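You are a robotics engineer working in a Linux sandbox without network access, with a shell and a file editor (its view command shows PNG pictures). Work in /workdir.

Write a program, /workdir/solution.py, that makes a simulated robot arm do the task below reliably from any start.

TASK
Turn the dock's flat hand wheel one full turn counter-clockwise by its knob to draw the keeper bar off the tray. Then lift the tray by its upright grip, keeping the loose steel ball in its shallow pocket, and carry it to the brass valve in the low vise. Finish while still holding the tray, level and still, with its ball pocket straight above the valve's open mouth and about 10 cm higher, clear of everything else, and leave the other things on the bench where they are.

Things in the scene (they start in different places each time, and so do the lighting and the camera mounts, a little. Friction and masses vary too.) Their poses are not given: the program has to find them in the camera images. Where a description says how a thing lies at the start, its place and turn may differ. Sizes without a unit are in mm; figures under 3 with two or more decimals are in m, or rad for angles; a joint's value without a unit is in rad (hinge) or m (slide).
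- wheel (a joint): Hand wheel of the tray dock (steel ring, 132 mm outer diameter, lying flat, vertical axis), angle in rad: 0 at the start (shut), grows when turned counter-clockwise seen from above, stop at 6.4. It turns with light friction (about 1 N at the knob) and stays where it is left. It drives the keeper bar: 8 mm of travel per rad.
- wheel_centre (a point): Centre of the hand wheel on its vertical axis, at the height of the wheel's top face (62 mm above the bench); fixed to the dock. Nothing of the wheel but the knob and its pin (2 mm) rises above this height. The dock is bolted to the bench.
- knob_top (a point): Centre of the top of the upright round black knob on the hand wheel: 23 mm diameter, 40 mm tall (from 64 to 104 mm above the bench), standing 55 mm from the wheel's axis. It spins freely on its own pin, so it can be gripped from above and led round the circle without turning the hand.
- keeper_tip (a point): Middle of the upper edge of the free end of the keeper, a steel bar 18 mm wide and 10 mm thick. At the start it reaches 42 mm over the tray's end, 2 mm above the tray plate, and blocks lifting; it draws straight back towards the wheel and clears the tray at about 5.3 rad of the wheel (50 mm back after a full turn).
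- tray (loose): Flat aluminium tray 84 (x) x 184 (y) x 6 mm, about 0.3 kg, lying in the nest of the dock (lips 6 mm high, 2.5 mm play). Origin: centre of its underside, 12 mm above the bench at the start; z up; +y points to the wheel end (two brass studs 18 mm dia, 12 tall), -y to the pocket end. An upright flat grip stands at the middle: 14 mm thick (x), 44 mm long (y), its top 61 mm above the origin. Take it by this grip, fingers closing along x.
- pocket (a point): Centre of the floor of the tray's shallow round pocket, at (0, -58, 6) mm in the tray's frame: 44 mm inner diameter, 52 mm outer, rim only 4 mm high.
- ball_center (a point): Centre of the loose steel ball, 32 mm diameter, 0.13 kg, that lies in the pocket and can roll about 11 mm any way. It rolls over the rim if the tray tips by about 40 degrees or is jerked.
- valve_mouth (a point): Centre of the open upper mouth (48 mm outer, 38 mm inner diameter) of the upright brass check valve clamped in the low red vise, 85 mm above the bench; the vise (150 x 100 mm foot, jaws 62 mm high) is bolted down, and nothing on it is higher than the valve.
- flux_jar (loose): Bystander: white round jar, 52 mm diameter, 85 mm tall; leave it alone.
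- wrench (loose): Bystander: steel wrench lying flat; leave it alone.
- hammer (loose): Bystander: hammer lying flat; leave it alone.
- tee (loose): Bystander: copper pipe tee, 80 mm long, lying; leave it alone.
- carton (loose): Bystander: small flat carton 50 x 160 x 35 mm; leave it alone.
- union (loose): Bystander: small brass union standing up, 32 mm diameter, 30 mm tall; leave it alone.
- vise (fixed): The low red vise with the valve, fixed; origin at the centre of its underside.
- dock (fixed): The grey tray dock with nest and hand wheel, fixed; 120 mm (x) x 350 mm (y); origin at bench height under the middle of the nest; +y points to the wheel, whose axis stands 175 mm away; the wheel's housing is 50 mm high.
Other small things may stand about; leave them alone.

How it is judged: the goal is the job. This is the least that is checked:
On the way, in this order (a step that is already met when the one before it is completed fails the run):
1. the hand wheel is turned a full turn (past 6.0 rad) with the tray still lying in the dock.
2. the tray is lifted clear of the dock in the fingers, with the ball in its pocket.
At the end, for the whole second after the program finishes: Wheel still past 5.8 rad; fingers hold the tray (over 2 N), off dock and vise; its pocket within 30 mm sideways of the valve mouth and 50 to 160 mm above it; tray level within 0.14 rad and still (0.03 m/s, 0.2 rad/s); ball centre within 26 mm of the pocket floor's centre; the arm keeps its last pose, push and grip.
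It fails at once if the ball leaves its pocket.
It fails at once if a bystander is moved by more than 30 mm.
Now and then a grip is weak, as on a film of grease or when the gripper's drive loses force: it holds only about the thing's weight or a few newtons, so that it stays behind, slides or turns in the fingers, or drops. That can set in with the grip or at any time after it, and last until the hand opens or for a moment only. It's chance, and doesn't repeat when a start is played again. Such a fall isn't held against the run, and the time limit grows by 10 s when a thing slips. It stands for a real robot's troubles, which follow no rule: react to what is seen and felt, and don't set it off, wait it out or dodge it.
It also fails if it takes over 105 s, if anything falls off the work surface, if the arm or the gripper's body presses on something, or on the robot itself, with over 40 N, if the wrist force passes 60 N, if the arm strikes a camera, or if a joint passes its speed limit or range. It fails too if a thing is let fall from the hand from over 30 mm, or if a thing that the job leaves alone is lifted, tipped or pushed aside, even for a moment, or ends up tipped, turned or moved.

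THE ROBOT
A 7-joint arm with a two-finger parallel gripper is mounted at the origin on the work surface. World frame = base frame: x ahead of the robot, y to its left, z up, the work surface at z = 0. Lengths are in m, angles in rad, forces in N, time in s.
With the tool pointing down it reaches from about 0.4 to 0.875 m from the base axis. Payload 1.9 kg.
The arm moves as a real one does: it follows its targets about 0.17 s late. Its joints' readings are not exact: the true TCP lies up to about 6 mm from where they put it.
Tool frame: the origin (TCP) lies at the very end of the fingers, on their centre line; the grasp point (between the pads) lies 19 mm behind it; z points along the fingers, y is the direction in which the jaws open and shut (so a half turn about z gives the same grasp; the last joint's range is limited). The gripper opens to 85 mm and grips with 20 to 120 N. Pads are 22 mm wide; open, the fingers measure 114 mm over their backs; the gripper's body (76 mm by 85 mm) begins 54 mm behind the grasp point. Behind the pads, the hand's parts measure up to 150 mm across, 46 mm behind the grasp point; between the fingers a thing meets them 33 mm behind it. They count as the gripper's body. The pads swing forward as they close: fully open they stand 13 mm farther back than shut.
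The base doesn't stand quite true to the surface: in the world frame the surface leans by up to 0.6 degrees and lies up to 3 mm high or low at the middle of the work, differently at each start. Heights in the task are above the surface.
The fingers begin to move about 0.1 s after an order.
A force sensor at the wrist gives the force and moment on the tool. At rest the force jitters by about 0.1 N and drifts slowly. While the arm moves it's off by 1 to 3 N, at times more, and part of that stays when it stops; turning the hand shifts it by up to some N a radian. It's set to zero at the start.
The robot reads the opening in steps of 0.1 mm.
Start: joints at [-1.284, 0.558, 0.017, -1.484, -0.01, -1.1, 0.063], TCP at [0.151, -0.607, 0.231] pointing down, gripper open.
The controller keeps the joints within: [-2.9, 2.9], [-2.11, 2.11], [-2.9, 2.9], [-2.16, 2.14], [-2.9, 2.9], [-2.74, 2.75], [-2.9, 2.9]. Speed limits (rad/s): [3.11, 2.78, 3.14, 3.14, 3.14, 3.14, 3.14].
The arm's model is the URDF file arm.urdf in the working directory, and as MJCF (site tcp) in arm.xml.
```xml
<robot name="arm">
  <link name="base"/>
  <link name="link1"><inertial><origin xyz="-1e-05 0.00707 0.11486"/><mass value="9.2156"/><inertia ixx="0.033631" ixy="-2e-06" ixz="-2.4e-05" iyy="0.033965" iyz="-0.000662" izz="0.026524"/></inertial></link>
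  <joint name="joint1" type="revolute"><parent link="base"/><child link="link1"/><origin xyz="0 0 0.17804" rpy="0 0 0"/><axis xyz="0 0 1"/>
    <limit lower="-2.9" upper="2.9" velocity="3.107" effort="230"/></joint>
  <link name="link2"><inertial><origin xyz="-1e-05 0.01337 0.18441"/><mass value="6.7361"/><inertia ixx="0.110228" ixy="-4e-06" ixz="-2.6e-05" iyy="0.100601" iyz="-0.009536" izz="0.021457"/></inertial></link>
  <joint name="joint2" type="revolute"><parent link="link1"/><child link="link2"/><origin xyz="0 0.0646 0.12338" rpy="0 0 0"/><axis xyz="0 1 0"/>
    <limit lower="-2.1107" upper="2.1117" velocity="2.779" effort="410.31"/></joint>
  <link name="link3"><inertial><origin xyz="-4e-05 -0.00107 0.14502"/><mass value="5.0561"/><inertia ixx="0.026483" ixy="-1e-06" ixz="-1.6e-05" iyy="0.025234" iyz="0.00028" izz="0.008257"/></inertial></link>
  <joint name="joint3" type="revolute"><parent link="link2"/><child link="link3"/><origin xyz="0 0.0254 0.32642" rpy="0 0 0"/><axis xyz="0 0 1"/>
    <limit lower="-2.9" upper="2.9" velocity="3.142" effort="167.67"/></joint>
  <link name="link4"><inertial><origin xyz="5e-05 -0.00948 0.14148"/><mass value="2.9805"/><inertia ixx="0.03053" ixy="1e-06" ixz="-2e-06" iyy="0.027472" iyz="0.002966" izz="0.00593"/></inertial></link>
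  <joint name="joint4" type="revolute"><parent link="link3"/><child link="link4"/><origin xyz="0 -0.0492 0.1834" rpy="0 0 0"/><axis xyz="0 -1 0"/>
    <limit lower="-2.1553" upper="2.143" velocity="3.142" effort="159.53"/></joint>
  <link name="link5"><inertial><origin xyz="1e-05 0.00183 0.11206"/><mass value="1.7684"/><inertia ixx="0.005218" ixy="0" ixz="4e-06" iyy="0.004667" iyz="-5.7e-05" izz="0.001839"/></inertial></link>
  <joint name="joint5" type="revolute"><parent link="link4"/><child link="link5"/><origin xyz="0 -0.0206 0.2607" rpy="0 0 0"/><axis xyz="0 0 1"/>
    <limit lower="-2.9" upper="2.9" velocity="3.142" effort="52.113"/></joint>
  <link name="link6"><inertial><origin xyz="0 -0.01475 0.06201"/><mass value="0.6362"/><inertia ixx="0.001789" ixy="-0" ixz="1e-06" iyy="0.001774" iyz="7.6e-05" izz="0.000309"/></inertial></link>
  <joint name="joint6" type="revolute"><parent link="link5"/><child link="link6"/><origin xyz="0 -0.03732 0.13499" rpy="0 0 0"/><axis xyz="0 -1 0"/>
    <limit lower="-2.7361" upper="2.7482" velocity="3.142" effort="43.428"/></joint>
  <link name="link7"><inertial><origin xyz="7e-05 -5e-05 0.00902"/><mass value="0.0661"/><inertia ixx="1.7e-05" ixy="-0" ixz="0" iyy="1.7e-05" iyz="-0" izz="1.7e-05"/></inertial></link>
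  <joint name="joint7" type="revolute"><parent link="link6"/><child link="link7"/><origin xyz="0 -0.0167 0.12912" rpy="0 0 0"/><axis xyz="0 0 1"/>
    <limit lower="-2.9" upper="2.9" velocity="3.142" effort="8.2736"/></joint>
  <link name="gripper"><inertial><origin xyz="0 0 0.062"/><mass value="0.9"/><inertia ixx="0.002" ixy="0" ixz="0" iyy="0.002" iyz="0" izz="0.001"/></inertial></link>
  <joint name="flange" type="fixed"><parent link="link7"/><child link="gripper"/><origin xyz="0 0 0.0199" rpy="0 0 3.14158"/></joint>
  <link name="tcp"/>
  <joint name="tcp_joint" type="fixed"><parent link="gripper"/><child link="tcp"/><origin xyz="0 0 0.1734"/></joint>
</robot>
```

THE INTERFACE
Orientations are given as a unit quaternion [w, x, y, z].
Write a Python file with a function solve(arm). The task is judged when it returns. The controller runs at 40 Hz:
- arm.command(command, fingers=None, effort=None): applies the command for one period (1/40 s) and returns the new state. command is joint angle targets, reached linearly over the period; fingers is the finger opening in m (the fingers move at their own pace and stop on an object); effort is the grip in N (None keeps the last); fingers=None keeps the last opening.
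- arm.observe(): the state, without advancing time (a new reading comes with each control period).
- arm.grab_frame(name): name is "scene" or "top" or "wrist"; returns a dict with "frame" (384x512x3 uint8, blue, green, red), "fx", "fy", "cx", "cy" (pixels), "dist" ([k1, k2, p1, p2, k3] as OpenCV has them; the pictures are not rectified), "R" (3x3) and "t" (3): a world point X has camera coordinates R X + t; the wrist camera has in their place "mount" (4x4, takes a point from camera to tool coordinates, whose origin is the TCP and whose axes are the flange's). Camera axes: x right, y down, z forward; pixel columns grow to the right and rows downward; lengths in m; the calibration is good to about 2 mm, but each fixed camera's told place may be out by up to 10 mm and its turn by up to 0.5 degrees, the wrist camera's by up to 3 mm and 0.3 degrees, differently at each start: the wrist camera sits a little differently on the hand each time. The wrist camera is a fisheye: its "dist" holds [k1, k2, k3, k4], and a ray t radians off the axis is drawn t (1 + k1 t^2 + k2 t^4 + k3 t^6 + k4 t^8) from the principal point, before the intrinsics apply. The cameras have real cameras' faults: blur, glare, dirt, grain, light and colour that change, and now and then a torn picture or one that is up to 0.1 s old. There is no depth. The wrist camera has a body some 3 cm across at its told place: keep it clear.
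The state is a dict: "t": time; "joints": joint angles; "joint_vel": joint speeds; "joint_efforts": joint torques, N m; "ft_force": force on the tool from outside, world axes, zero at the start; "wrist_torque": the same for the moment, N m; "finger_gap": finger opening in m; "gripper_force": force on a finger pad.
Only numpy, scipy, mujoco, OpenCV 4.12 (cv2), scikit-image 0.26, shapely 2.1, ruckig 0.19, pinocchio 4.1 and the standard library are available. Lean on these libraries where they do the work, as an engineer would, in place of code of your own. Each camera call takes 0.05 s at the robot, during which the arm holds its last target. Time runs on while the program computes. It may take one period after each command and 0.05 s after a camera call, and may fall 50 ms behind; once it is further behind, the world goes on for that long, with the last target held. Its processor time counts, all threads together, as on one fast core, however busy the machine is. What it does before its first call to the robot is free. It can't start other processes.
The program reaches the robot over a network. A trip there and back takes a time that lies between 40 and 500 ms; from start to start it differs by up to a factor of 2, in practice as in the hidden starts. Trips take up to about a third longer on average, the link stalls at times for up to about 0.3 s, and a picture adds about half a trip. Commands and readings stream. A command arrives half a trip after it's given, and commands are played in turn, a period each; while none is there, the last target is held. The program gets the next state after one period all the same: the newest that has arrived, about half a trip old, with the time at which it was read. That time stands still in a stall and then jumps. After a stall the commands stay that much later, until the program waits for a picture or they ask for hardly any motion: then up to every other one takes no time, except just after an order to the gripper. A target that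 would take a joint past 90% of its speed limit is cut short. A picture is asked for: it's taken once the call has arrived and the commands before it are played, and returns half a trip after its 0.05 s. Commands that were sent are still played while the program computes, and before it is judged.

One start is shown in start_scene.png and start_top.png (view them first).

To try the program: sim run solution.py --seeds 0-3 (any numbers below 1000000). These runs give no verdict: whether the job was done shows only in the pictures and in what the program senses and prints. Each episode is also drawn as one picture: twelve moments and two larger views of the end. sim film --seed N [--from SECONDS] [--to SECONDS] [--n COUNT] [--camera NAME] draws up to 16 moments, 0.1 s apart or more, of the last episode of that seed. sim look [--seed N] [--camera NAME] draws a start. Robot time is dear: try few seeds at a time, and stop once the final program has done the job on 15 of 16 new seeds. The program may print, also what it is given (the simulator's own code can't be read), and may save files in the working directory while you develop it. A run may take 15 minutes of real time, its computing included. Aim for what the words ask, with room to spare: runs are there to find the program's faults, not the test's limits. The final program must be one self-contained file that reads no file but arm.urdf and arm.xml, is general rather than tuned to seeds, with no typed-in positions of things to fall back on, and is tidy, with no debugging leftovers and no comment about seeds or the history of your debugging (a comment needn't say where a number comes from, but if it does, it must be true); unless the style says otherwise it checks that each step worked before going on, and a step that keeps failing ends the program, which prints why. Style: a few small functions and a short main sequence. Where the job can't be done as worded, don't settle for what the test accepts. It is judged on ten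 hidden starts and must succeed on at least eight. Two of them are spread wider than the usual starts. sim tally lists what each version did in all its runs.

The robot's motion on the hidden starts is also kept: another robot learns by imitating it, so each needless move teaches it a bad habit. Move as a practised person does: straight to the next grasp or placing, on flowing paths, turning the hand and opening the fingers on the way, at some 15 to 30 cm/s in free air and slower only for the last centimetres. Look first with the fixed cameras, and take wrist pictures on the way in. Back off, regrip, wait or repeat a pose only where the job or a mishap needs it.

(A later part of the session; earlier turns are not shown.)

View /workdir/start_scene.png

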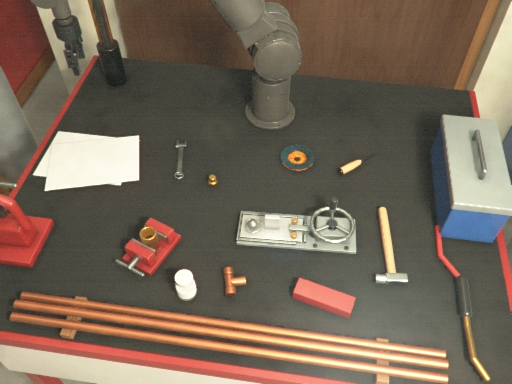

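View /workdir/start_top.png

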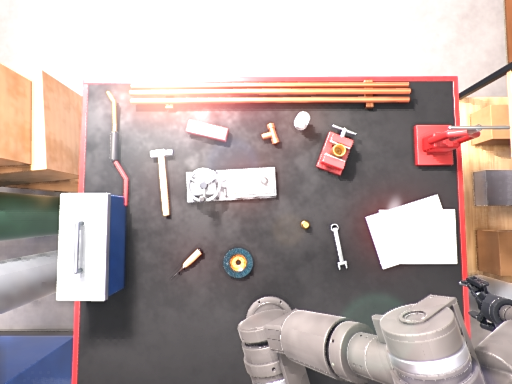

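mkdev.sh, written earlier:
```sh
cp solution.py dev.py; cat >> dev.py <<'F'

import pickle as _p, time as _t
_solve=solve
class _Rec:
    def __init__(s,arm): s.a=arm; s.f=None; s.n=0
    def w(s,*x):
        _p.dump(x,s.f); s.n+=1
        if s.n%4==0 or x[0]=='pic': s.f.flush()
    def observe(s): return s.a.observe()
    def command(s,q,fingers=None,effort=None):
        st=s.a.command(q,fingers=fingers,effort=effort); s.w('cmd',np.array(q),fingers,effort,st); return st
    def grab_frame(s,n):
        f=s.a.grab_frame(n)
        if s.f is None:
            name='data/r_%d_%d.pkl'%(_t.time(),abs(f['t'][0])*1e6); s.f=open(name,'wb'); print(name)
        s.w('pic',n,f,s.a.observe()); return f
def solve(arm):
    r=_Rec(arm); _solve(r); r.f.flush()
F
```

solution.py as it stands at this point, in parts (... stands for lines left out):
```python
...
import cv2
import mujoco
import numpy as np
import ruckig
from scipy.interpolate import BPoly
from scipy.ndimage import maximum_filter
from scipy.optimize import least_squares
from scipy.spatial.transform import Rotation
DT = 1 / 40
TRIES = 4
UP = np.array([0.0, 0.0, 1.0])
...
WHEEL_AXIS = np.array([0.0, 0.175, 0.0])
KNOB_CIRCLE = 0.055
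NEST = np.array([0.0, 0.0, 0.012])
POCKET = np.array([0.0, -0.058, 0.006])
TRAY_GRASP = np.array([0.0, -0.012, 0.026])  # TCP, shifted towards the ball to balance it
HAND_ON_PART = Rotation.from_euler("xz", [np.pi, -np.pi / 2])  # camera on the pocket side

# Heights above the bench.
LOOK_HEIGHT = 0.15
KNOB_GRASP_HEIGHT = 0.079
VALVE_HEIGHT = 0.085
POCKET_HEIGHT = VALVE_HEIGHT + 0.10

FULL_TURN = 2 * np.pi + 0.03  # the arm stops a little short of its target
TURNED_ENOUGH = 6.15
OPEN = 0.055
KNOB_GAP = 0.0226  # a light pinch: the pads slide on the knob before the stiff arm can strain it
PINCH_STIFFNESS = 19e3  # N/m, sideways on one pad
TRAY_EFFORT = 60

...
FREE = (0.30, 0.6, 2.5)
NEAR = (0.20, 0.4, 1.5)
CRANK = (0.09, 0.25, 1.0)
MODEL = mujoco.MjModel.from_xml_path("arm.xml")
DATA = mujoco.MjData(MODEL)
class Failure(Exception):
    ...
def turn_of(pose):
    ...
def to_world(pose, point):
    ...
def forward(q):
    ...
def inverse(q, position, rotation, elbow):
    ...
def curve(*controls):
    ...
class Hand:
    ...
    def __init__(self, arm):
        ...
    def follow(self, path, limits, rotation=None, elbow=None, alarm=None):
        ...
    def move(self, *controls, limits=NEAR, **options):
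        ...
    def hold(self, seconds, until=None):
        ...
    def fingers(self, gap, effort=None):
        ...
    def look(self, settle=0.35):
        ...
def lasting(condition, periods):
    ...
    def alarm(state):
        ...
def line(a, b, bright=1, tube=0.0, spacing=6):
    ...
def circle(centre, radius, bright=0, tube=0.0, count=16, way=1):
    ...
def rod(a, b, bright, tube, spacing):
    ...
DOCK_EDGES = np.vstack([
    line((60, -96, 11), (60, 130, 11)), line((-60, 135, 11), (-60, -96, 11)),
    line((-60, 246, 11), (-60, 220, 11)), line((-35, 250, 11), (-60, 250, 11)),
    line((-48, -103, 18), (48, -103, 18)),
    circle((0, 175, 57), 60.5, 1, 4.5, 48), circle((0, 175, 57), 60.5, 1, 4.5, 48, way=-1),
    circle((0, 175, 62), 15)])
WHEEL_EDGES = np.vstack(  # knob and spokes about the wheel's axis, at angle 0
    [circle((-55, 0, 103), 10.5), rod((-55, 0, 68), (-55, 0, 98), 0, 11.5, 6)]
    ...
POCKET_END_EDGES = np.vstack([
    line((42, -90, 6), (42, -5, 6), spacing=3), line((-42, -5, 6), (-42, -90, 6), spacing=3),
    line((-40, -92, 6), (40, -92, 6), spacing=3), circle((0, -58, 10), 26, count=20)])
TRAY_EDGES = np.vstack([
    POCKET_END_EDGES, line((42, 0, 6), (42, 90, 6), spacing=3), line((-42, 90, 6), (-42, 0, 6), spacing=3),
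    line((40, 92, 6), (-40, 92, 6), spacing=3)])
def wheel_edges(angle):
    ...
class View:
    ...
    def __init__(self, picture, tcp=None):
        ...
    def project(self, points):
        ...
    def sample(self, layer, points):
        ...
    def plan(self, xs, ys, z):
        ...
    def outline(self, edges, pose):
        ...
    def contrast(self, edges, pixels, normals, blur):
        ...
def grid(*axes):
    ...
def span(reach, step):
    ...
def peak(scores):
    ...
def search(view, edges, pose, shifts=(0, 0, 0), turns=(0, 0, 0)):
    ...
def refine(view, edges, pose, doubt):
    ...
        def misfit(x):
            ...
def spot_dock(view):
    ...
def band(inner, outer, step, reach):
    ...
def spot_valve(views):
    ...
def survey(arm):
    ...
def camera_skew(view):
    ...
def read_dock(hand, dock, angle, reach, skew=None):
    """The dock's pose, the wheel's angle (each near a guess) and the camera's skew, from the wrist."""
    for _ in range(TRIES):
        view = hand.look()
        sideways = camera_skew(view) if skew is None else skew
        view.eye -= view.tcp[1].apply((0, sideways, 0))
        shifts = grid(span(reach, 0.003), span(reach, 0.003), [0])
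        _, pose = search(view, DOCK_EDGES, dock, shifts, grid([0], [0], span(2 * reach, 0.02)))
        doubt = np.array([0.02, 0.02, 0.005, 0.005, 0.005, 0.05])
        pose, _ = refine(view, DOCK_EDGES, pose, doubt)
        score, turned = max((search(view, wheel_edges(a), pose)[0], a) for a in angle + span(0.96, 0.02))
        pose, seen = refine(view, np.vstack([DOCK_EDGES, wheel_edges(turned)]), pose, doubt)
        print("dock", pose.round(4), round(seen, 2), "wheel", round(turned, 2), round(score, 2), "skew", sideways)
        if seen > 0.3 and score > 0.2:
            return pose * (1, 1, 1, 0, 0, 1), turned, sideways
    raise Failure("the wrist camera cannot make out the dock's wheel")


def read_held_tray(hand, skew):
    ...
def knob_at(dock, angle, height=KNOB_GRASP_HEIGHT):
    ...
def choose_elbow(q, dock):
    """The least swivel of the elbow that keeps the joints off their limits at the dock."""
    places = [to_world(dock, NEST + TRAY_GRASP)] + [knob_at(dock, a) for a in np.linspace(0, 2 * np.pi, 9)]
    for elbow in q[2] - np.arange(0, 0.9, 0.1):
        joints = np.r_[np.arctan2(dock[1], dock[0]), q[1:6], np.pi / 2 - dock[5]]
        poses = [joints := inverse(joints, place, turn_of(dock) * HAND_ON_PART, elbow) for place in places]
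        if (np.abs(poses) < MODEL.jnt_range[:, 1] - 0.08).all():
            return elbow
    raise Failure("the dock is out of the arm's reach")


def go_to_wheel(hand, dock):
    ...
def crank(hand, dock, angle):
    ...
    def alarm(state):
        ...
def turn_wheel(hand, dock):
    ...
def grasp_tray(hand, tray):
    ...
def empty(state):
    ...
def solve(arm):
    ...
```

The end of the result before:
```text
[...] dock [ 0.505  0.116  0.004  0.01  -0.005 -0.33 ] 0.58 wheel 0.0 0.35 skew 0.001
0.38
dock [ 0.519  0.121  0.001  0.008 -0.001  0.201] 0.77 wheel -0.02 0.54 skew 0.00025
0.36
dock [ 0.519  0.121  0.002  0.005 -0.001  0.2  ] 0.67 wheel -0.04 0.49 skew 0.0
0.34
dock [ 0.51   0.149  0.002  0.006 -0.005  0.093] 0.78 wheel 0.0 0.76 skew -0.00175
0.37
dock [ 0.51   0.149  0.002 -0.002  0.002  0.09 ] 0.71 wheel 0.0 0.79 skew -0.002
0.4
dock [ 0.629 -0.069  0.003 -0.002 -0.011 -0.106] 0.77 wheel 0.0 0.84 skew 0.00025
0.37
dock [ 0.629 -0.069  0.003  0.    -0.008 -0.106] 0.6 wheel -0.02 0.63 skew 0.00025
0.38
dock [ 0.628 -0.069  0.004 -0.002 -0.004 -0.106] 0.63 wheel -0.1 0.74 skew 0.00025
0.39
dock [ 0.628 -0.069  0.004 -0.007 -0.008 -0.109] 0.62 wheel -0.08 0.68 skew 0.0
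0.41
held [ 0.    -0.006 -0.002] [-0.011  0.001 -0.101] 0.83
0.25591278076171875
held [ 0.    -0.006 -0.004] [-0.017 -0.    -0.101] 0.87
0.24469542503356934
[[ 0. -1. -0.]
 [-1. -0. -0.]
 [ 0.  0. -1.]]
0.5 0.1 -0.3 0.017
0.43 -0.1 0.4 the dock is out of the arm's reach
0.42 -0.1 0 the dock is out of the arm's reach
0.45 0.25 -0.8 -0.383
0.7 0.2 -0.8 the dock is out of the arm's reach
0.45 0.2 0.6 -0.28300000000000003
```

```bash
cd /workdir; python - <<'E'
s=open('solution.py').read()
s=s.replace("2 * np.pi + 0.03  # the arm stops a little short of its target","2 * np.pi + 0.07  # the knob trails the hand's target a little")
s=s.replace("span(2 * reach, 0.02)","span(3 * reach, 0.02)").replace("np.arange(0, 0.9, 0.1)","np.arange(0, 1.2, 0.1)").replace("- 0.08).all()","- 0.06).all()")
open('solution.py','w').write(s)
E
sh mkdev.sh; sim run dev.py --seeds 0-3
```

```text
seed 0: ran (21.64 s, 0.81 s of it while the program computed)
  peaks (forces smoothed over 0.04 s; joint_speed as a share of its limit): {'wrist_N': 36.08, 'joint_speed': 0.26}
  printed:
    data/r_1799218180_36623.pkl
    dock [ 5.059e-01  1.162e-01  4.000e-03  7.800e-03  4.000e-04 -3.296e-01] 0.6 wheel 0.0 0.48 skew 0.00075
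    offset 2.63 [-22.4   8.7  24.3] 11.927277445793152
    dock [ 0.5043  0.1157  0.0055  0.0101 -0.0038 -0.3307] 0.57 wheel 6.37 0.57 skew 0.00075
    The wheel stands at 6.37 rad.
    valve [ 0.4996732  -0.34418879  0.00400243]
    True
    held [ 0.0002 -0.0044  0.0031] [ 0.007 -0.    -0.328] 0.5
seed 1: ran (20.8 s, 0.56 s of it while the program computed)
  peaks (forces smoothed over 0.04 s; joint_speed as a share of its limit): {'wrist_N': 16.19, 'joint_speed': 0.22}
  printed:
    data/r_1799218180_60993.pkl
    dock [ 0.5101  0.1494  0.0027 -0.0006 -0.0036  0.0925] 0.69 wheel 0.0 0.83 skew -0.002
    offset 0.67 [-8.  -0.9 14.5] 7.202165052294731
    dock [ 5.102e-01  1.493e-01  2.400e-03  5.000e-04 -2.700e-03  9.260e-02] 0.61 wheel 6.33 0.59 skew -0.002
    The wheel stands at 6.33 rad.
    valve [ 0.61274003 -0.2500319   0.0026885 ]
    True
    held [ 0.0001 -0.0046 -0.0005] [ 0.028 -0.     0.096] 0.9
seed 2: ran (20.12 s, 0.79 s of it while the program computed)
  peaks (forces smoothed over 0.04 s; joint_speed as a share of its limit): {'wrist_N': 22.34, 'joint_speed': 0.22}
  printed:
    data/r_1799218180_24981.pkl
    dock [ 0.5197  0.1212  0.0008  0.0094 -0.004   0.2008] 0.69 wheel 0.0 0.34 skew 0.00025
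    offset 1.4 [-6.9 -1.8 14.5] 8.005541414022446
    dock [ 0.5208  0.1202  0.0023  0.009  -0.0105  0.2016] 0.54 wheel 6.31 0.46 skew 0.00025
    The wheel stands at 6.31 rad.
    valve [ 0.45628039 -0.1723744   0.00083882]
    True
    held [ 0.0003 -0.0052  0.0009] [0.032 0.    0.2  ] 0.83
seed 3: ran (19.85 s, 0.44 s of it while the program computed)
  peaks (forces smoothed over 0.04 s; joint_speed as a share of its limit): {'wrist_N': 34.7, 'joint_speed': 0.22}
  printed:
    data/r_1799218180_43695.pkl
    dock [ 0.5804 -0.0783  0.0021  0.0027 -0.0065  0.1326] 0.72 wheel 0.0 0.64 skew 0.0
    offset 2.88 [-7.8 -1.  14.4] 9.006523489952087
    dock [ 0.5798 -0.0797  0.0041  0.007  -0.0028  0.132 ] 0.57 wheel 6.35 0.64 skew 0.0
    The wheel stands at 6.35 rad.
    valve [ 0.50626443 -0.29500178  0.00211005]
    True
    held [ 0.001  -0.0037 -0.0017] [-0.007 -0.     0.132] 0.78
seed 0 drawn, picture: /workdir/pics/film_13_0.png
seed 1 drawn, picture: /workdir/pics/film_13_1.png
seed 2 drawn, picture: /workdir/pics/film_13_2.png
seed 3 drawn, picture: /workdir/pics/film_13_3.png
4 run
```

View /workdir/pics/film_13_0.png

```bash
cd /workdir; cat > lg.py <<'E'
from solution import *
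import pickle,sys
np.set_printoptions(suppress=True,linewidth=200,precision=1,floatmode='fixed')
def load(f):
    L=[];f=open(f,'rb')
    while 1:
        try: L.append(pickle.load(f))
        except Exception: return L
if __name__=='__main__':
    L=load(sys.argv[1]);t0,t1,k=map(float,sys.argv[2:5])
    R=None
    for i,r in enumerate(L):
        s=r[-1]
        if not t0<=s['t']<=t1: continue
        if r[0]=='pic': print('pic',r[1],s['t']);continue
        p,Rr=forward(r[1]);p2,_=forward(s['joints']);Rd=Rr*HAND_ON_PART.inv()
        if i%int(k)==0 or r[2] is not None: print('%.2f'%s['t'],Rd.inv().apply(p)*1e3,Rd.inv().apply(p2)*1e3,Rd.inv().apply(s['ft_force']),Rd.inv().apply(s['wrist_torque'])*100,'%.1f %.1f'%(s['finger_gap']*1e3,s['gripper_force']),r[2] if r[2] is not None else '')
E
python lg.py data/r_1799218180_36623.pkl 6 14 4; echo; python lg.py data/r_1799218180_43695.pkl 5.2 13 4
```

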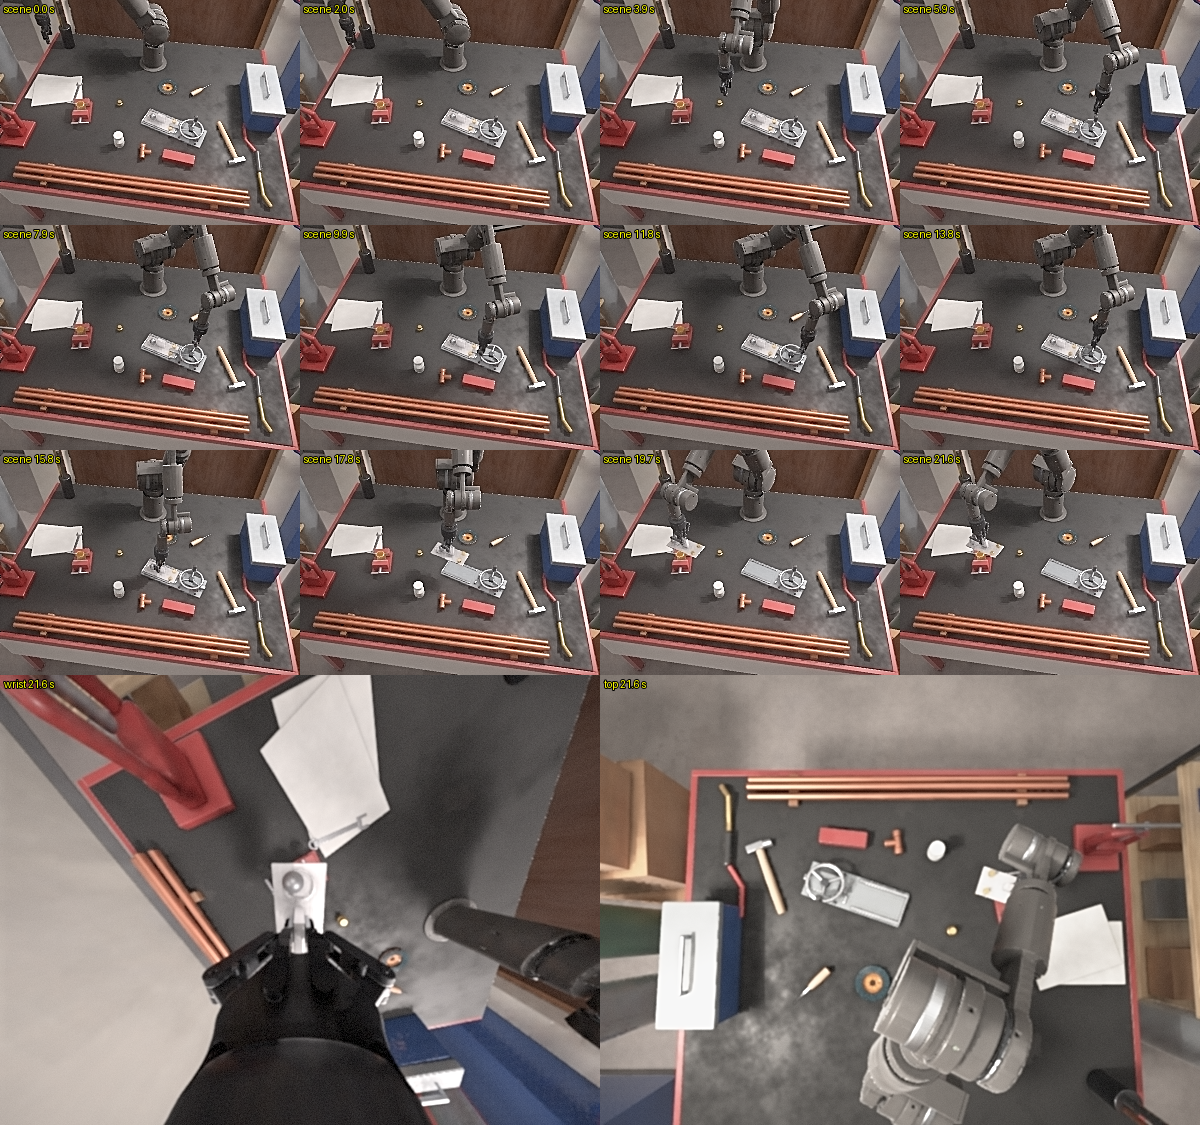

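```text
6.10 [365.9 452.1 150.0] [365.8 452.0 150.0] [ 2.4 -0.2 -0.1] [ 0.6 -7.7  0.7] 54.9 0.0 
6.22 [367.2 452.4 149.8] [366.0 451.9 150.0] [ 2.4 -0.3 -0.2] [-0.8 -8.1  0.5] 54.9 0.0 
6.32 [370.5 453.0 147.4] [366.4 451.6 150.0] [ 2.5 -0.3 -0.2] [ 0.8 -8.2  0.2] 54.9 0.0 
6.42 [374.4 453.2 140.5] [367.5 450.9 150.0] [ 2.3 -0.3 -0.3] [-0.5 -7.6  0.1] 54.9 0.0 
6.52 [377.8 452.9 130.2] [369.3 450.6 149.9] [ 2.1 -0.7 -0.1] [-0.9 -7.4  0.9] 54.9 0.0 
6.61 [380.6 452.0 118.2] [371.7 450.6 148.5] [ 2.3 -0.3  0.2] [ 0.8 -8.1  0.1] 54.9 0.0 
6.69 [382.7 451.0 106.2] [373.6 449.9 144.7] [ 2.7 -0.2  0.5] [-1.2 -5.7  0.7] 54.9 0.0 
6.80 [384.4 450.0  95.7] [378.2 450.4 136.2] [ 2.2 -0.5 -0.0] [-0.3 -7.8  0.7] 54.9 0.0 
6.91 [385.4 449.2  88.1] [383.1 451.3 125.8] [ 1.9 -0.2  0.5] [-0.6 -7.3  0.4] 54.9 0.0 
7.00 [385.9 448.8  84.3] [386.8 453.0 116.6] [2.9 0.5 0.6] [  4.9 -11.5  -0.2] 54.9 0.0 
7.12 [386.0 448.7  83.1] [387.4 451.5 103.0] [2.0 0.0 0.1] [ 0.8 -7.9  0.3] 54.9 0.0 
7.22 [386.0 448.7  83.0] [386.8 449.9  93.3] [ 2.1 -0.0 -0.6] [-0.3 -7.8  0.5] 54.9 0.0 
7.31 [386.0 448.7  83.0] [386.5 449.3  87.6] [ 2.4 -0.3 -0.4] [-1.0 -8.1  0.6] 54.9 0.0 0.0226
7.42 [386.0 448.7  83.0] [386.3 449.1  84.6] [ 2.1 -0.4 -0.2] [-0.7 -8.2  0.3] 54.9 0.0 
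7.52 [386.0 448.7  83.0] [386.3 449.1  83.9] [ 2.5 -0.3 -0.1] [-0.6 -8.0  0.9] 54.9 0.0 
7.62 [386.0 448.7  83.0] [386.3 449.1  83.7] [ 2.4 -0.2 -0.2] [ 0.3 -8.0  0.6] 49.1 0.0 
7.72 [386.0 448.7  83.0] [386.2 449.0  83.7] [ 2.5 -0.1 -0.2] [-0.0 -8.4  0.4] 34.3 0.0 
7.80 [386.0 448.7  83.0] [385.1 448.9  83.6] [-27.1   2.5  24.6] [  8.2 537.9 -16.8] 23.4 14.1 
7.92 [383.4 448.7  83.0] [384.7 447.9  83.3] [-21.8   0.1  23.2] [-12.6 448.2 -11.5] 22.8 12.0 
8.02 [383.4 448.1  83.0] [384.7 447.9  83.3] [-22.1  -0.5  23.6] [-13.3 458.7 -12.2] 22.8 12.3 
8.12 [383.5 446.1  83.0] [384.7 447.9  83.3] [-22.2  -0.3  23.7] [-12.2 460.6 -12.2] 22.8 12.4 
8.22 [383.9 441.7  83.0] [384.3 446.9  82.8] [-8.6 -0.2 15.8] [ -0.5 194.0  -4.4] 22.8 7.9 
8.30 [385.1 435.1  83.0] [384.2 446.8  82.4] [-6.1  0.5 16.0] [  6.3 151.3  -3.4] 22.8 7.9 
8.42 [387.8 427.2  83.0] [384.1 446.3  81.5] [ 1.8  0.4 16.3] [ 6.6 -5.4 -0.0] 22.7 8.0 
8.52 [392.0 419.3  83.0] [384.2 443.4  80.5] [ 1.9  0.9 16.4] [ 10.0 -11.5   0.8] 22.7 8.3 
8.62 [397.4 412.1  83.0] [384.9 437.7  80.2] [ 1.0  0.2 15.5] [ 9.3 13.2 -0.2] 22.8 8.3 
8.72 [403.9 405.9  83.0] [386.7 430.3  80.2] [ 0.1  0.2 13.2] [ 3.9 26.8 -1.0] 22.7 8.1 
8.81 [411.3 400.8  83.0] [389.6 423.1  80.2] [-0.7 -0.3 11.6] [-7.3 39.2 -0.9] 22.7 8.0 
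8.91 [419.5 397.1  83.0] [394.0 415.6  80.1] [-1.1 -1.7 11.7] [-21.1  44.1  -0.1] 22.7 8.1 
9.02 [428.1 394.7  83.0] [399.9 408.4  80.0] [-2.3 -3.2 12.6] [-52.0  63.3  -1.4] 22.8 8.2 
9.12 [437.1 393.7  83.0] [406.3 402.5  80.0] [3.1 2.2 8.1] [ 50.0 -37.4   0.2] 22.7 7.9 
9.20 [446.1 394.2  83.0] [411.7 398.3  80.1] [6.2 8.7 2.3] [172.5 -92.1   0.6] 22.7 7.8 
9.32 [454.8 396.2  83.0] [420.3 394.2  80.3] [ 3.3  6.3 -8.4] [119.1 -32.9   0.7] 22.7 7.5 
9.41 [463.2 399.6  83.0] [427.7 392.1  80.2] [ 1.7  3.3 -3.4] [67.2 -9.1 -0.6] 22.7 7.9 
9.45 [470.8 404.3  83.0] [431.2 391.5  80.3] [ 1.3  1.9 -5.9] [42.2 -0.9 -0.3] 22.7 7.8 
9.62 [477.6 410.1  83.0] [446.6 391.6  80.4] [  3.0  -9.8 -11.8] [-165.6  -24.8    2.2] 22.7 7.8 
9.72 [483.4 417.0  83.0] [455.4 393.6  80.4] [  4.2 -11.7  -8.1] [-193.5  -59.2    3.9] 22.7 8.4 
9.80 [487.9 424.8  83.0] [462.0 396.3  80.6] [  6.0 -11.5 -10.0] [-193.1  -83.6    4.6] 22.7 8.6 
9.92 [491.2 433.2  83.0] [471.0 402.1  80.7] [  7.9 -10.3 -10.3] [-173.6 -115.5    5.8] 22.7 8.7 
10.02 [493.0 442.0  83.0] [478.1 408.4  80.7] [  8.4  -8.2 -10.4] [-140.0 -128.2    5.6] 22.7 8.7 
10.11 [493.4 451.0  83.0] [483.9 414.5  80.8] [-2.2  1.9 -5.2] [44.4 72.4 -2.0] 22.7 7.8 
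10.21 [492.3 459.9  83.0] [488.6 421.4  81.0] [-8.5  3.7 -6.7] [ 79.0 163.0  -5.5] 22.7 7.7 
10.31 [489.7 468.5  83.0] [491.9 429.5  81.1] [-6.2  1.0 -4.0] [ 34.7 130.2  -4.3] 22.7 7.8 
10.41 [485.8 476.6  83.0] [493.8 438.0  81.2] [-5.2 -0.2 -2.7] [  3.8 102.5  -3.0] 22.7 7.8 
10.52 [480.6 484.0  83.0] [494.4 447.5  81.2] [-2.8 -1.7 -2.1] [-18.4  68.6  -1.5] 22.7 7.8 
10.62 [474.3 490.4  83.0] [493.4 456.4  81.4] [-0.3 -2.6 -3.7] [-31.7  29.4  -0.3] 22.7 7.7 
10.68 [467.1 495.6  83.0] [491.8 462.9  81.5] [ 1.6 -2.0 -7.0] [-25.7  -2.8   0.7] 22.7 7.4 
10.82 [459.0 499.7  83.0] [485.7 475.8  81.8] [  3.5  -1.5 -12.4] [ -7.5 -35.9   1.5] 22.7 7.1 
10.92 [450.4 502.4  83.0] [479.5 484.0  81.9] [  4.2  -0.5 -15.3] [  0.9 -37.8   1.2] 22.7 7.0 
10.98 [441.5 503.6  83.0] [474.7 488.6  82.0] [  3.0  -1.5 -14.6] [-15.3 -21.3   1.1] 22.7 7.0 
11.11 [432.5 503.4  83.0] [465.8 495.8  82.0] [ -2.4 -11.2  -8.6] [-185.2   63.5   -0.6] 22.7 7.4 
11.21 [423.7 501.7  83.0] [458.7 500.3  81.8] [-0.1 -9.1  1.4] [-163.2   17.4   -0.2] 22.7 8.4 
11.32 [415.3 498.6  83.0] [449.7 503.0  81.9] [  1.3 -10.8  -2.5] [-176.7   -8.3    1.2] 22.7 8.0 
11.42 [407.5 494.2  83.0] [441.1 504.0  81.9] [  3.2 -10.3  -5.2] [-165.6  -36.6    1.8] 22.7 7.9 
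11.52 [400.5 488.5  83.0] [432.5 503.7  81.9] [ 4.5 -9.2 -6.2] [-150.4  -59.4    3.0] 22.7 7.8 
11.60 [394.5 481.8  83.0] [425.5 502.5  82.0] [ 5.1 -8.0 -7.2] [-129.4  -72.6    3.5] 22.7 7.7 
11.72 [389.7 474.2  83.0] [416.0 499.2  82.0] [ 6.3 -6.2 -9.6] [-91.8 -83.8   3.8] 22.7 7.5 
11.82 [386.2 466.0  83.0] [408.6 495.0  81.9] [  5.7  -4.0 -12.0] [-50.4 -78.3   3.6] 22.7 7.3 
11.92 [384.2 458.0  83.0] [401.7 489.6  81.9] [  5.1  -0.4 -11.0] [  2.9 -50.3   2.7] 22.7 7.3 
12.00 [383.5 451.4  83.0] [395.9 483.2  81.9] [  2.9   0.7 -15.4] [ 32.3 -18.7   0.4] 22.7 6.9 
12.12 [383.4 447.2  83.0] [389.3 473.7  82.6] [ 13.3  -4.5 -15.8] [ -63.0 -195.7    8.7] 22.7 8.1 
12.22 [383.5 445.3  83.0] [385.3 467.6  83.5] [ 16.2  -3.0 -16.5] [ -30.8 -247.7   14.3] 22.7 8.5 
12.30 [383.6 444.9  83.0] [383.7 462.5  84.0] [ 7.5  1.0 -5.9] [ 24.2 -96.9   7.8] 22.7 2.6 
12.41 [383.6 444.9  83.0] [381.9 456.0  84.6] [ 3.3  1.0 -2.2] [ 23.6 -32.9   3.1] 22.6 1.0 
12.52 [383.6 444.9  83.0] [383.4 452.3  84.7] [12.0  4.0 -5.2] [  76.3 -175.5   15.0] 22.6 5.2 
12.57 [383.6 444.9  83.0] [383.8 450.7  84.6] [12.9  2.6 -3.7] [  49.8 -194.9   14.2] 22.6 5.4 0.055
12.60 [383.6 444.9  83.0] [384.0 450.1  84.6] [13.2  2.1 -2.8] [  40.4 -198.4   14.5] 22.6 5.5 
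12.72 [383.6 444.9  83.0] [384.2 449.3  84.6] [10.8  4.5 -2.6] [  84.4 -158.7   11.1] 22.6 6.0 
12.81 [383.6 444.9  83.0] [384.1 449.3  84.5] [11.4  4.7 -2.2] [  83.3 -169.0   11.0] 22.6 6.3 
12.90 [383.6 444.9  83.0] [383.5 448.6  84.2] [ 2.2 -0.2  0.1] [-0.8 -7.0  0.4] 29.8 0.0 
pic wrist 13.2667
13.40 [383.6 444.9  83.0] [383.9 445.2  83.4] [ 2.2 -0.4 -0.1] [-0.4 -7.5  0.3] 54.9 0.0 
13.50 [383.6 444.8  83.8] [383.9 445.1  83.4] [ 2.1 -0.3 -0.1] [ 0.2 -6.7 -0.0] 54.9 0.0 
13.60 [383.7 444.5  86.9] [383.9 445.0  83.4] [ 2.1 -0.3 -0.0] [ 0.8 -7.6  0.3] 54.9 0.0 
13.70 [384.4 442.0  93.0] [383.9 444.9  83.4] [ 2.2 -0.3 -0.1] [ 0.2 -7.3  0.2] 54.9 0.0 
13.80 [386.6 435.0 100.6] [383.6 444.4  83.4] [ 2.2 -0.4  0.0] [ 0.2 -7.9  0.5] 54.9 0.0 
13.90 [390.5 422.7 107.5] [383.2 443.4  84.8] [ 1.9 -0.3 -0.3] [ 0.7 -6.7  1.1] 54.9 0.0 
14.00 [395.6 406.4 112.5] [383.8 441.9  89.6] [ 1.9  0.1 -0.1] [ 1.4 -6.4  1.0] 54.9 0.0 

5.23 [506.3   4.2 149.9] [505.9   3.9 150.0] [-0.1 -0.0 -0.3] [0.7 0.1 0.3] 54.9 0.0 
5.32 [507.2   5.8 148.3] [505.9   4.3 150.0] [-0.2 -0.1 -0.2] [ 1.1 -0.8 -0.0] 54.9 0.0 
5.43 [508.3   8.1 142.9] [505.9   5.3 150.0] [-0.1 -0.0 -0.2] [ 0.6 -0.7  0.2] 54.9 0.0 
5.53 [509.1  10.7 133.7] [505.9   6.8 150.0] [-0.0 -0.1 -0.3] [ 1.0 -0.6  0.2] 54.9 0.0 
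5.63 [509.6  13.3 122.3] [506.2   9.2 149.6] [ 0.1 -0.2 -0.0] [-0.0 -0.7 -0.2] 54.9 0.0 
5.72 [509.9  15.7 110.1] [505.8  12.1 147.7] [-0.6 -0.2  0.5] [ 0.2  3.4 -0.2] 54.9 0.0 
5.82 [510.0  17.8  98.6] [508.3  15.4 143.4] [ 0.2 -0.3  0.0] [ 0.0 -0.5  0.1] 54.9 0.0 
5.93 [510.0  19.3  89.4] [513.3  18.2 134.7] [-0.0  0.4  0.3] [0.2 0.6 0.5] 54.9 0.0 
6.03 [510.0  20.2  83.9] [514.0  19.9 123.4] [-0.1 -0.1 -0.0] [ 0.6 -1.6 -0.4] 54.9 0.0 
6.12 [510.0  20.6  81.6] [512.2  20.4 112.9] [ 0.1 -0.5 -0.1] [ 1.4  0.7 -0.1] 54.9 0.0 
6.23 [510.0  20.7  81.1] [511.0  20.6  99.7] [-0.6 -0.1 -0.3] [1.1 0.4 0.4] 54.9 0.0 
6.33 [510.0  20.7  81.1] [510.4  20.6  90.7] [-0.2  0.1 -0.9] [-0.2 -0.0 -0.2] 54.9 0.0 
6.39 [510.0  20.7  81.1] [510.1  20.6  87.0] [ 0.1  0.1 -0.8] [ 0.5  0.1 -0.7] 54.9 0.0 0.0226
6.43 [510.0  20.7  81.1] [510.0  20.6  85.0] [ 0.0 -0.3 -0.6] [-0.0 -0.3  0.1] 54.9 0.0 
6.54 [510.0  20.7  81.1] [510.0  20.6  82.3] [-0.1 -0.0 -0.3] [ 0.7 -1.1 -0.6] 54.9 0.0 
6.62 [510.0  20.7  81.1] [510.2  20.7  81.8] [0.1 0.0 0.0] [-0.3 -0.1 -0.0] 54.9 0.0 
6.72 [510.0  20.7  81.1] [510.3  20.7  81.7] [ 0.1  0.0 -0.2] [ 1.0 -1.1 -0.2] 51.4 0.0 
6.82 [510.0  20.7  81.1] [510.3  20.7  81.7] [-0.0 -0.1  0.0] [ 0.6 -0.5 -0.1] 38.1 0.0 
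6.92 [510.0  20.7  81.1] [508.3  20.4  81.5] [-21.5  -0.4  23.0] [ -2.4 403.3  -5.1] 23.8 10.4 
7.04 [507.1  20.7  81.1] [507.5  20.4  81.2] [-7.8  0.1 14.2] [  4.6 138.9  -2.1] 22.8 9.1 
7.12 [507.1  20.1  81.1] [507.5  20.4  81.2] [-7.8  0.2 13.7] [  2.9 140.3  -1.9] 22.8 9.1 
7.23 [507.2  18.1  81.1] [507.5  20.4  81.2] [-7.9  0.1 13.8] [  4.9 139.7  -2.1] 22.8 9.1 
7.32 [507.6  13.7  81.1] [507.5  20.4  81.1] [-7.7  0.3 16.7] [  4.9 134.7  -1.9] 22.8 9.2 
7.42 [508.8   7.1  81.1] [507.4  20.4  80.6] [-3.7  0.1 19.2] [ 0.0 58.5 -1.0] 22.8 9.2 
7.53 [511.5  -0.8  81.1] [507.4  20.4  80.4] [-2.3 -0.1 19.0] [-1.4 31.8 -0.8] 22.8 9.1 
7.63 [515.6  -8.8  81.1] [507.4  20.4  80.4] [-2.0 -0.0 19.9] [-1.2 30.4 -0.8] 22.8 9.1 
7.72 [521.1 -15.9  81.1] [507.4  19.4  80.4] [-3.1  1.1 20.3] [17.0 47.4 -0.4] 22.8 9.1 
7.82 [527.6 -22.1  81.1] [507.6  14.8  80.4] [-1.2  0.8 19.6] [15.9  7.0 -0.2] 22.8 9.0 
7.93 [535.0 -27.2  81.1] [508.7   6.9  80.5] [ 8.8  3.7 14.5] [  60.5 -188.7    1.6] 22.8 9.4 
8.03 [543.2 -31.0  81.1] [511.4  -0.7  80.4] [ 0.8  1.4 19.3] [ 26.6 -30.0   0.7] 22.8 8.7 
8.14 [551.8 -33.4  81.1] [515.5  -8.8  80.1] [-2.7 -0.3 19.8] [-5.7 35.0 -0.6] 22.8 9.4 
8.20 [560.8 -34.3  81.1] [518.3 -12.8  80.0] [-4.9 -2.1 20.6] [-35.1  71.2  -0.1] 22.8 9.9 
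8.32 [569.7 -33.8  81.1] [525.6 -20.6  79.7] [-7.6 -6.8 23.0] [-120.6  133.9    0.2] 22.8 11.0 
8.44 [578.5 -31.8  81.1] [533.9 -26.3  79.5] [ -8.6 -11.6  19.0] [-212.0  153.2    0.7] 22.8 11.5 
8.53 [586.8 -28.4  81.1] [541.7 -29.4  79.3] [ -7.1 -14.2  15.5] [-253.7  125.1    0.9] 22.8 11.4 
8.63 [594.5 -23.8  81.1] [551.1 -31.3  79.2] [ -4.7 -15.3  12.6] [-279.9   76.1    2.2] 22.8 11.0 
8.73 [601.3 -17.9  81.1] [560.8 -31.7  79.1] [ -1.8 -15.8   9.6] [-292.5   20.1    3.0] 22.8 10.4 
8.84 [607.1 -11.0  81.1] [571.2 -31.4  79.3] [-0.8 -3.2 11.3] [-63.3  -0.0   0.8] 22.8 10.0 
8.93 [611.6  -3.2  81.1] [577.8 -30.1  79.3] [-2.8  4.3 16.2] [83.8 44.8 -2.5] 22.8 10.5 
9.03 [614.9   5.2  81.1] [586.7 -26.4  79.4] [-0.9  0.0 15.2] [-7.8 17.0 -0.4] 22.8 10.3 
9.13 [616.7  14.0  81.1] [594.5 -21.5  79.6] [ 0.4 -2.9 15.3] [-52.4 -12.9   1.0] 22.8 10.1 
9.20 [617.1  22.9  81.1] [599.1 -17.6  79.7] [ 1.6 -3.9 15.5] [-70.7 -35.3   1.5] 22.8 9.9 
9.33 [616.0  31.9  81.1] [607.1  -8.3  79.8] [ 4.2 -5.3 13.4] [-87.4 -95.3   3.2] 22.8 9.3 
9.43 [613.4  40.5  81.1] [611.4  -1.0  79.9] [ 6.2 -4.9 13.0] [ -86.5 -132.8    4.7] 22.8 9.1 
9.53 [609.5  48.6  81.1] [614.9   8.3  80.0] [ 8.9 -4.1 11.5] [ -70.1 -178.2    5.0] 22.8 8.9 
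9.63 [604.3  55.9  81.1] [616.6  17.4  80.0] [11.0 -2.5  9.9] [ -43.9 -217.3    6.9] 22.8 8.9 
9.73 [598.0  62.3  81.1] [616.7  26.5  80.1] [15.4 -0.8  7.8] [  -3.1 -295.4    9.0] 22.8 9.7 
9.83 [590.7  67.6  81.1] [615.8  35.6  80.0] [ 1.5 -1.1 10.8] [-15.9 -33.5   1.0] 22.7 8.0 
9.94 [582.7  71.7  81.1] [612.8  44.6  79.4] [ 5.9  1.1 20.6] [  17.1 -128.0    3.6] 22.8 9.7 
10.03 [574.1  74.3  81.1] [609.1  51.9  79.2] [ 5.9  2.6 19.7] [  31.0 -125.7    3.0] 22.8 9.7 
10.13 [565.2  75.6  81.1] [603.8  59.1  79.2] [ 7.7  5.3 14.6] [  89.5 -162.1    4.6] 22.7 9.4 
10.22 [556.2  75.4  81.1] [597.9  64.9  79.2] [ 8.8  8.0 11.7] [ 145.4 -179.0    4.1] 22.7 9.1 
10.32 [547.4  73.7  81.1] [590.0  69.8  79.0] [ 6.7  9.4 11.6] [ 173.0 -152.4    2.7] 22.7 8.9 
10.43 [539.0  70.6  81.1] [580.6  73.6  78.9] [ 4.6 11.3 10.5] [ 203.7 -119.7    0.9] 22.7 8.8 
10.53 [531.2  66.1  81.1] [572.1  75.5  78.7] [ 3.3 13.0 10.2] [231.1 -88.6  -0.2] 22.7 8.9 
10.62 [524.2  60.5  81.1] [562.5  76.1  78.6] [ 1.1 14.4  7.8] [264.6 -40.9  -1.2] 22.7 9.2 
10.73 [518.2  53.8  81.1] [551.9  75.0  78.3] [-1.2 14.8  8.2] [263.7  16.3  -3.1] 22.7 9.9 
10.84 [513.4  46.2  81.1] [541.9  72.6  78.2] [ 1.4 -1.3  5.3] [-29.8 -46.7   1.0] 22.7 10.3 
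10.93 [509.9  37.9  81.1] [535.4  70.1  78.2] [  7.7 -11.4  -0.5] [-205.1 -157.7    4.6] 22.7 10.2 
11.03 [507.9  29.9  81.1] [528.4  65.4  78.1] [ 8.2 -9.0 -3.0] [-160.2 -168.4    5.1] 22.7 10.1 
11.08 [507.2  23.4  81.1] [525.1  62.6  78.1] [ 8.3 -7.1 -4.6] [-131.9 -166.6    4.7] 22.7 10.0 
11.23 [507.1  19.2  81.1] [516.6  52.5  78.0] [ 7.1 -3.6 -6.5] [ -63.6 -151.8    3.9] 22.7 9.8 
11.33 [507.2  17.3  81.1] [512.4  44.9  77.9] [ 6.4 -2.2 -8.0] [ -34.7 -139.9    2.9] 22.7 9.7 
11.41 [507.2  16.8  81.1] [510.2  39.5  77.9] [ 6.1 -0.9 -8.4] [ -15.5 -129.8    3.3] 22.7 9.7 
11.53 [507.2  16.8  81.1] [508.1  31.1  77.8] [ 4.8  0.1 -7.1] [   3.0 -111.6    1.4] 22.7 9.8 
11.64 [507.2  16.8  81.1] [507.3  25.2  77.8] [  5.6  -0.1 -11.5] [  11.0 -120.1    2.0] 22.7 9.6 
11.70 [507.2  16.8  81.1] [507.2  22.9  77.9] [  6.0   0.3 -14.2] [  14.9 -129.4    2.6] 22.7 9.5 0.055
11.71 [507.2  16.8  81.1] [507.2  22.7  77.9] [  6.0   0.6 -14.1] [  15.9 -129.7    2.9] 22.7 9.5 
11.83 [507.2  16.8  81.1] [507.2  20.4  77.9] [  6.0   0.6 -13.3] [  19.4 -128.1    2.5] 22.7 9.6 
11.94 [507.2  16.8  81.1] [507.2  19.9  77.9] [  6.0   1.0 -12.8] [  21.3 -128.0    2.2] 22.7 9.6 
12.04 [507.2  16.8  81.1] [507.1  19.7  78.0] [-0.1 -0.3 -0.1] [-0.8 -0.9  0.4] 26.4 0.0 
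pic wrist 12.45
12.54 [507.2  16.8  81.1] [507.9  16.6  81.1] [ 0.5  0.2 -0.1] [ 2.3 -4.0  0.3] 54.9 0.0 
12.67 [507.3  16.8  82.0] [506.8  16.6  80.8] [-0.0 -0.1 -0.4] [0.2 0.1 0.3] 54.9 0.0 
12.75 [507.4  16.4  85.0] [506.5  16.6  80.8] [-0.0 -0.3 -0.4] [ 0.5 -0.2  0.1] 54.9 0.0 
12.86 [508.1  14.0  91.1] [506.5  16.6  80.8] [ 0.0 -0.1 -0.4] [ 1.2 -0.0  0.4] 54.9 0.0 
12.93 [510.3   7.0  98.8] [506.5  16.6  80.9] [ 0.0 -0.1 -0.5] [ 0.6 -0.4 -0.1] 54.9 0.0
```

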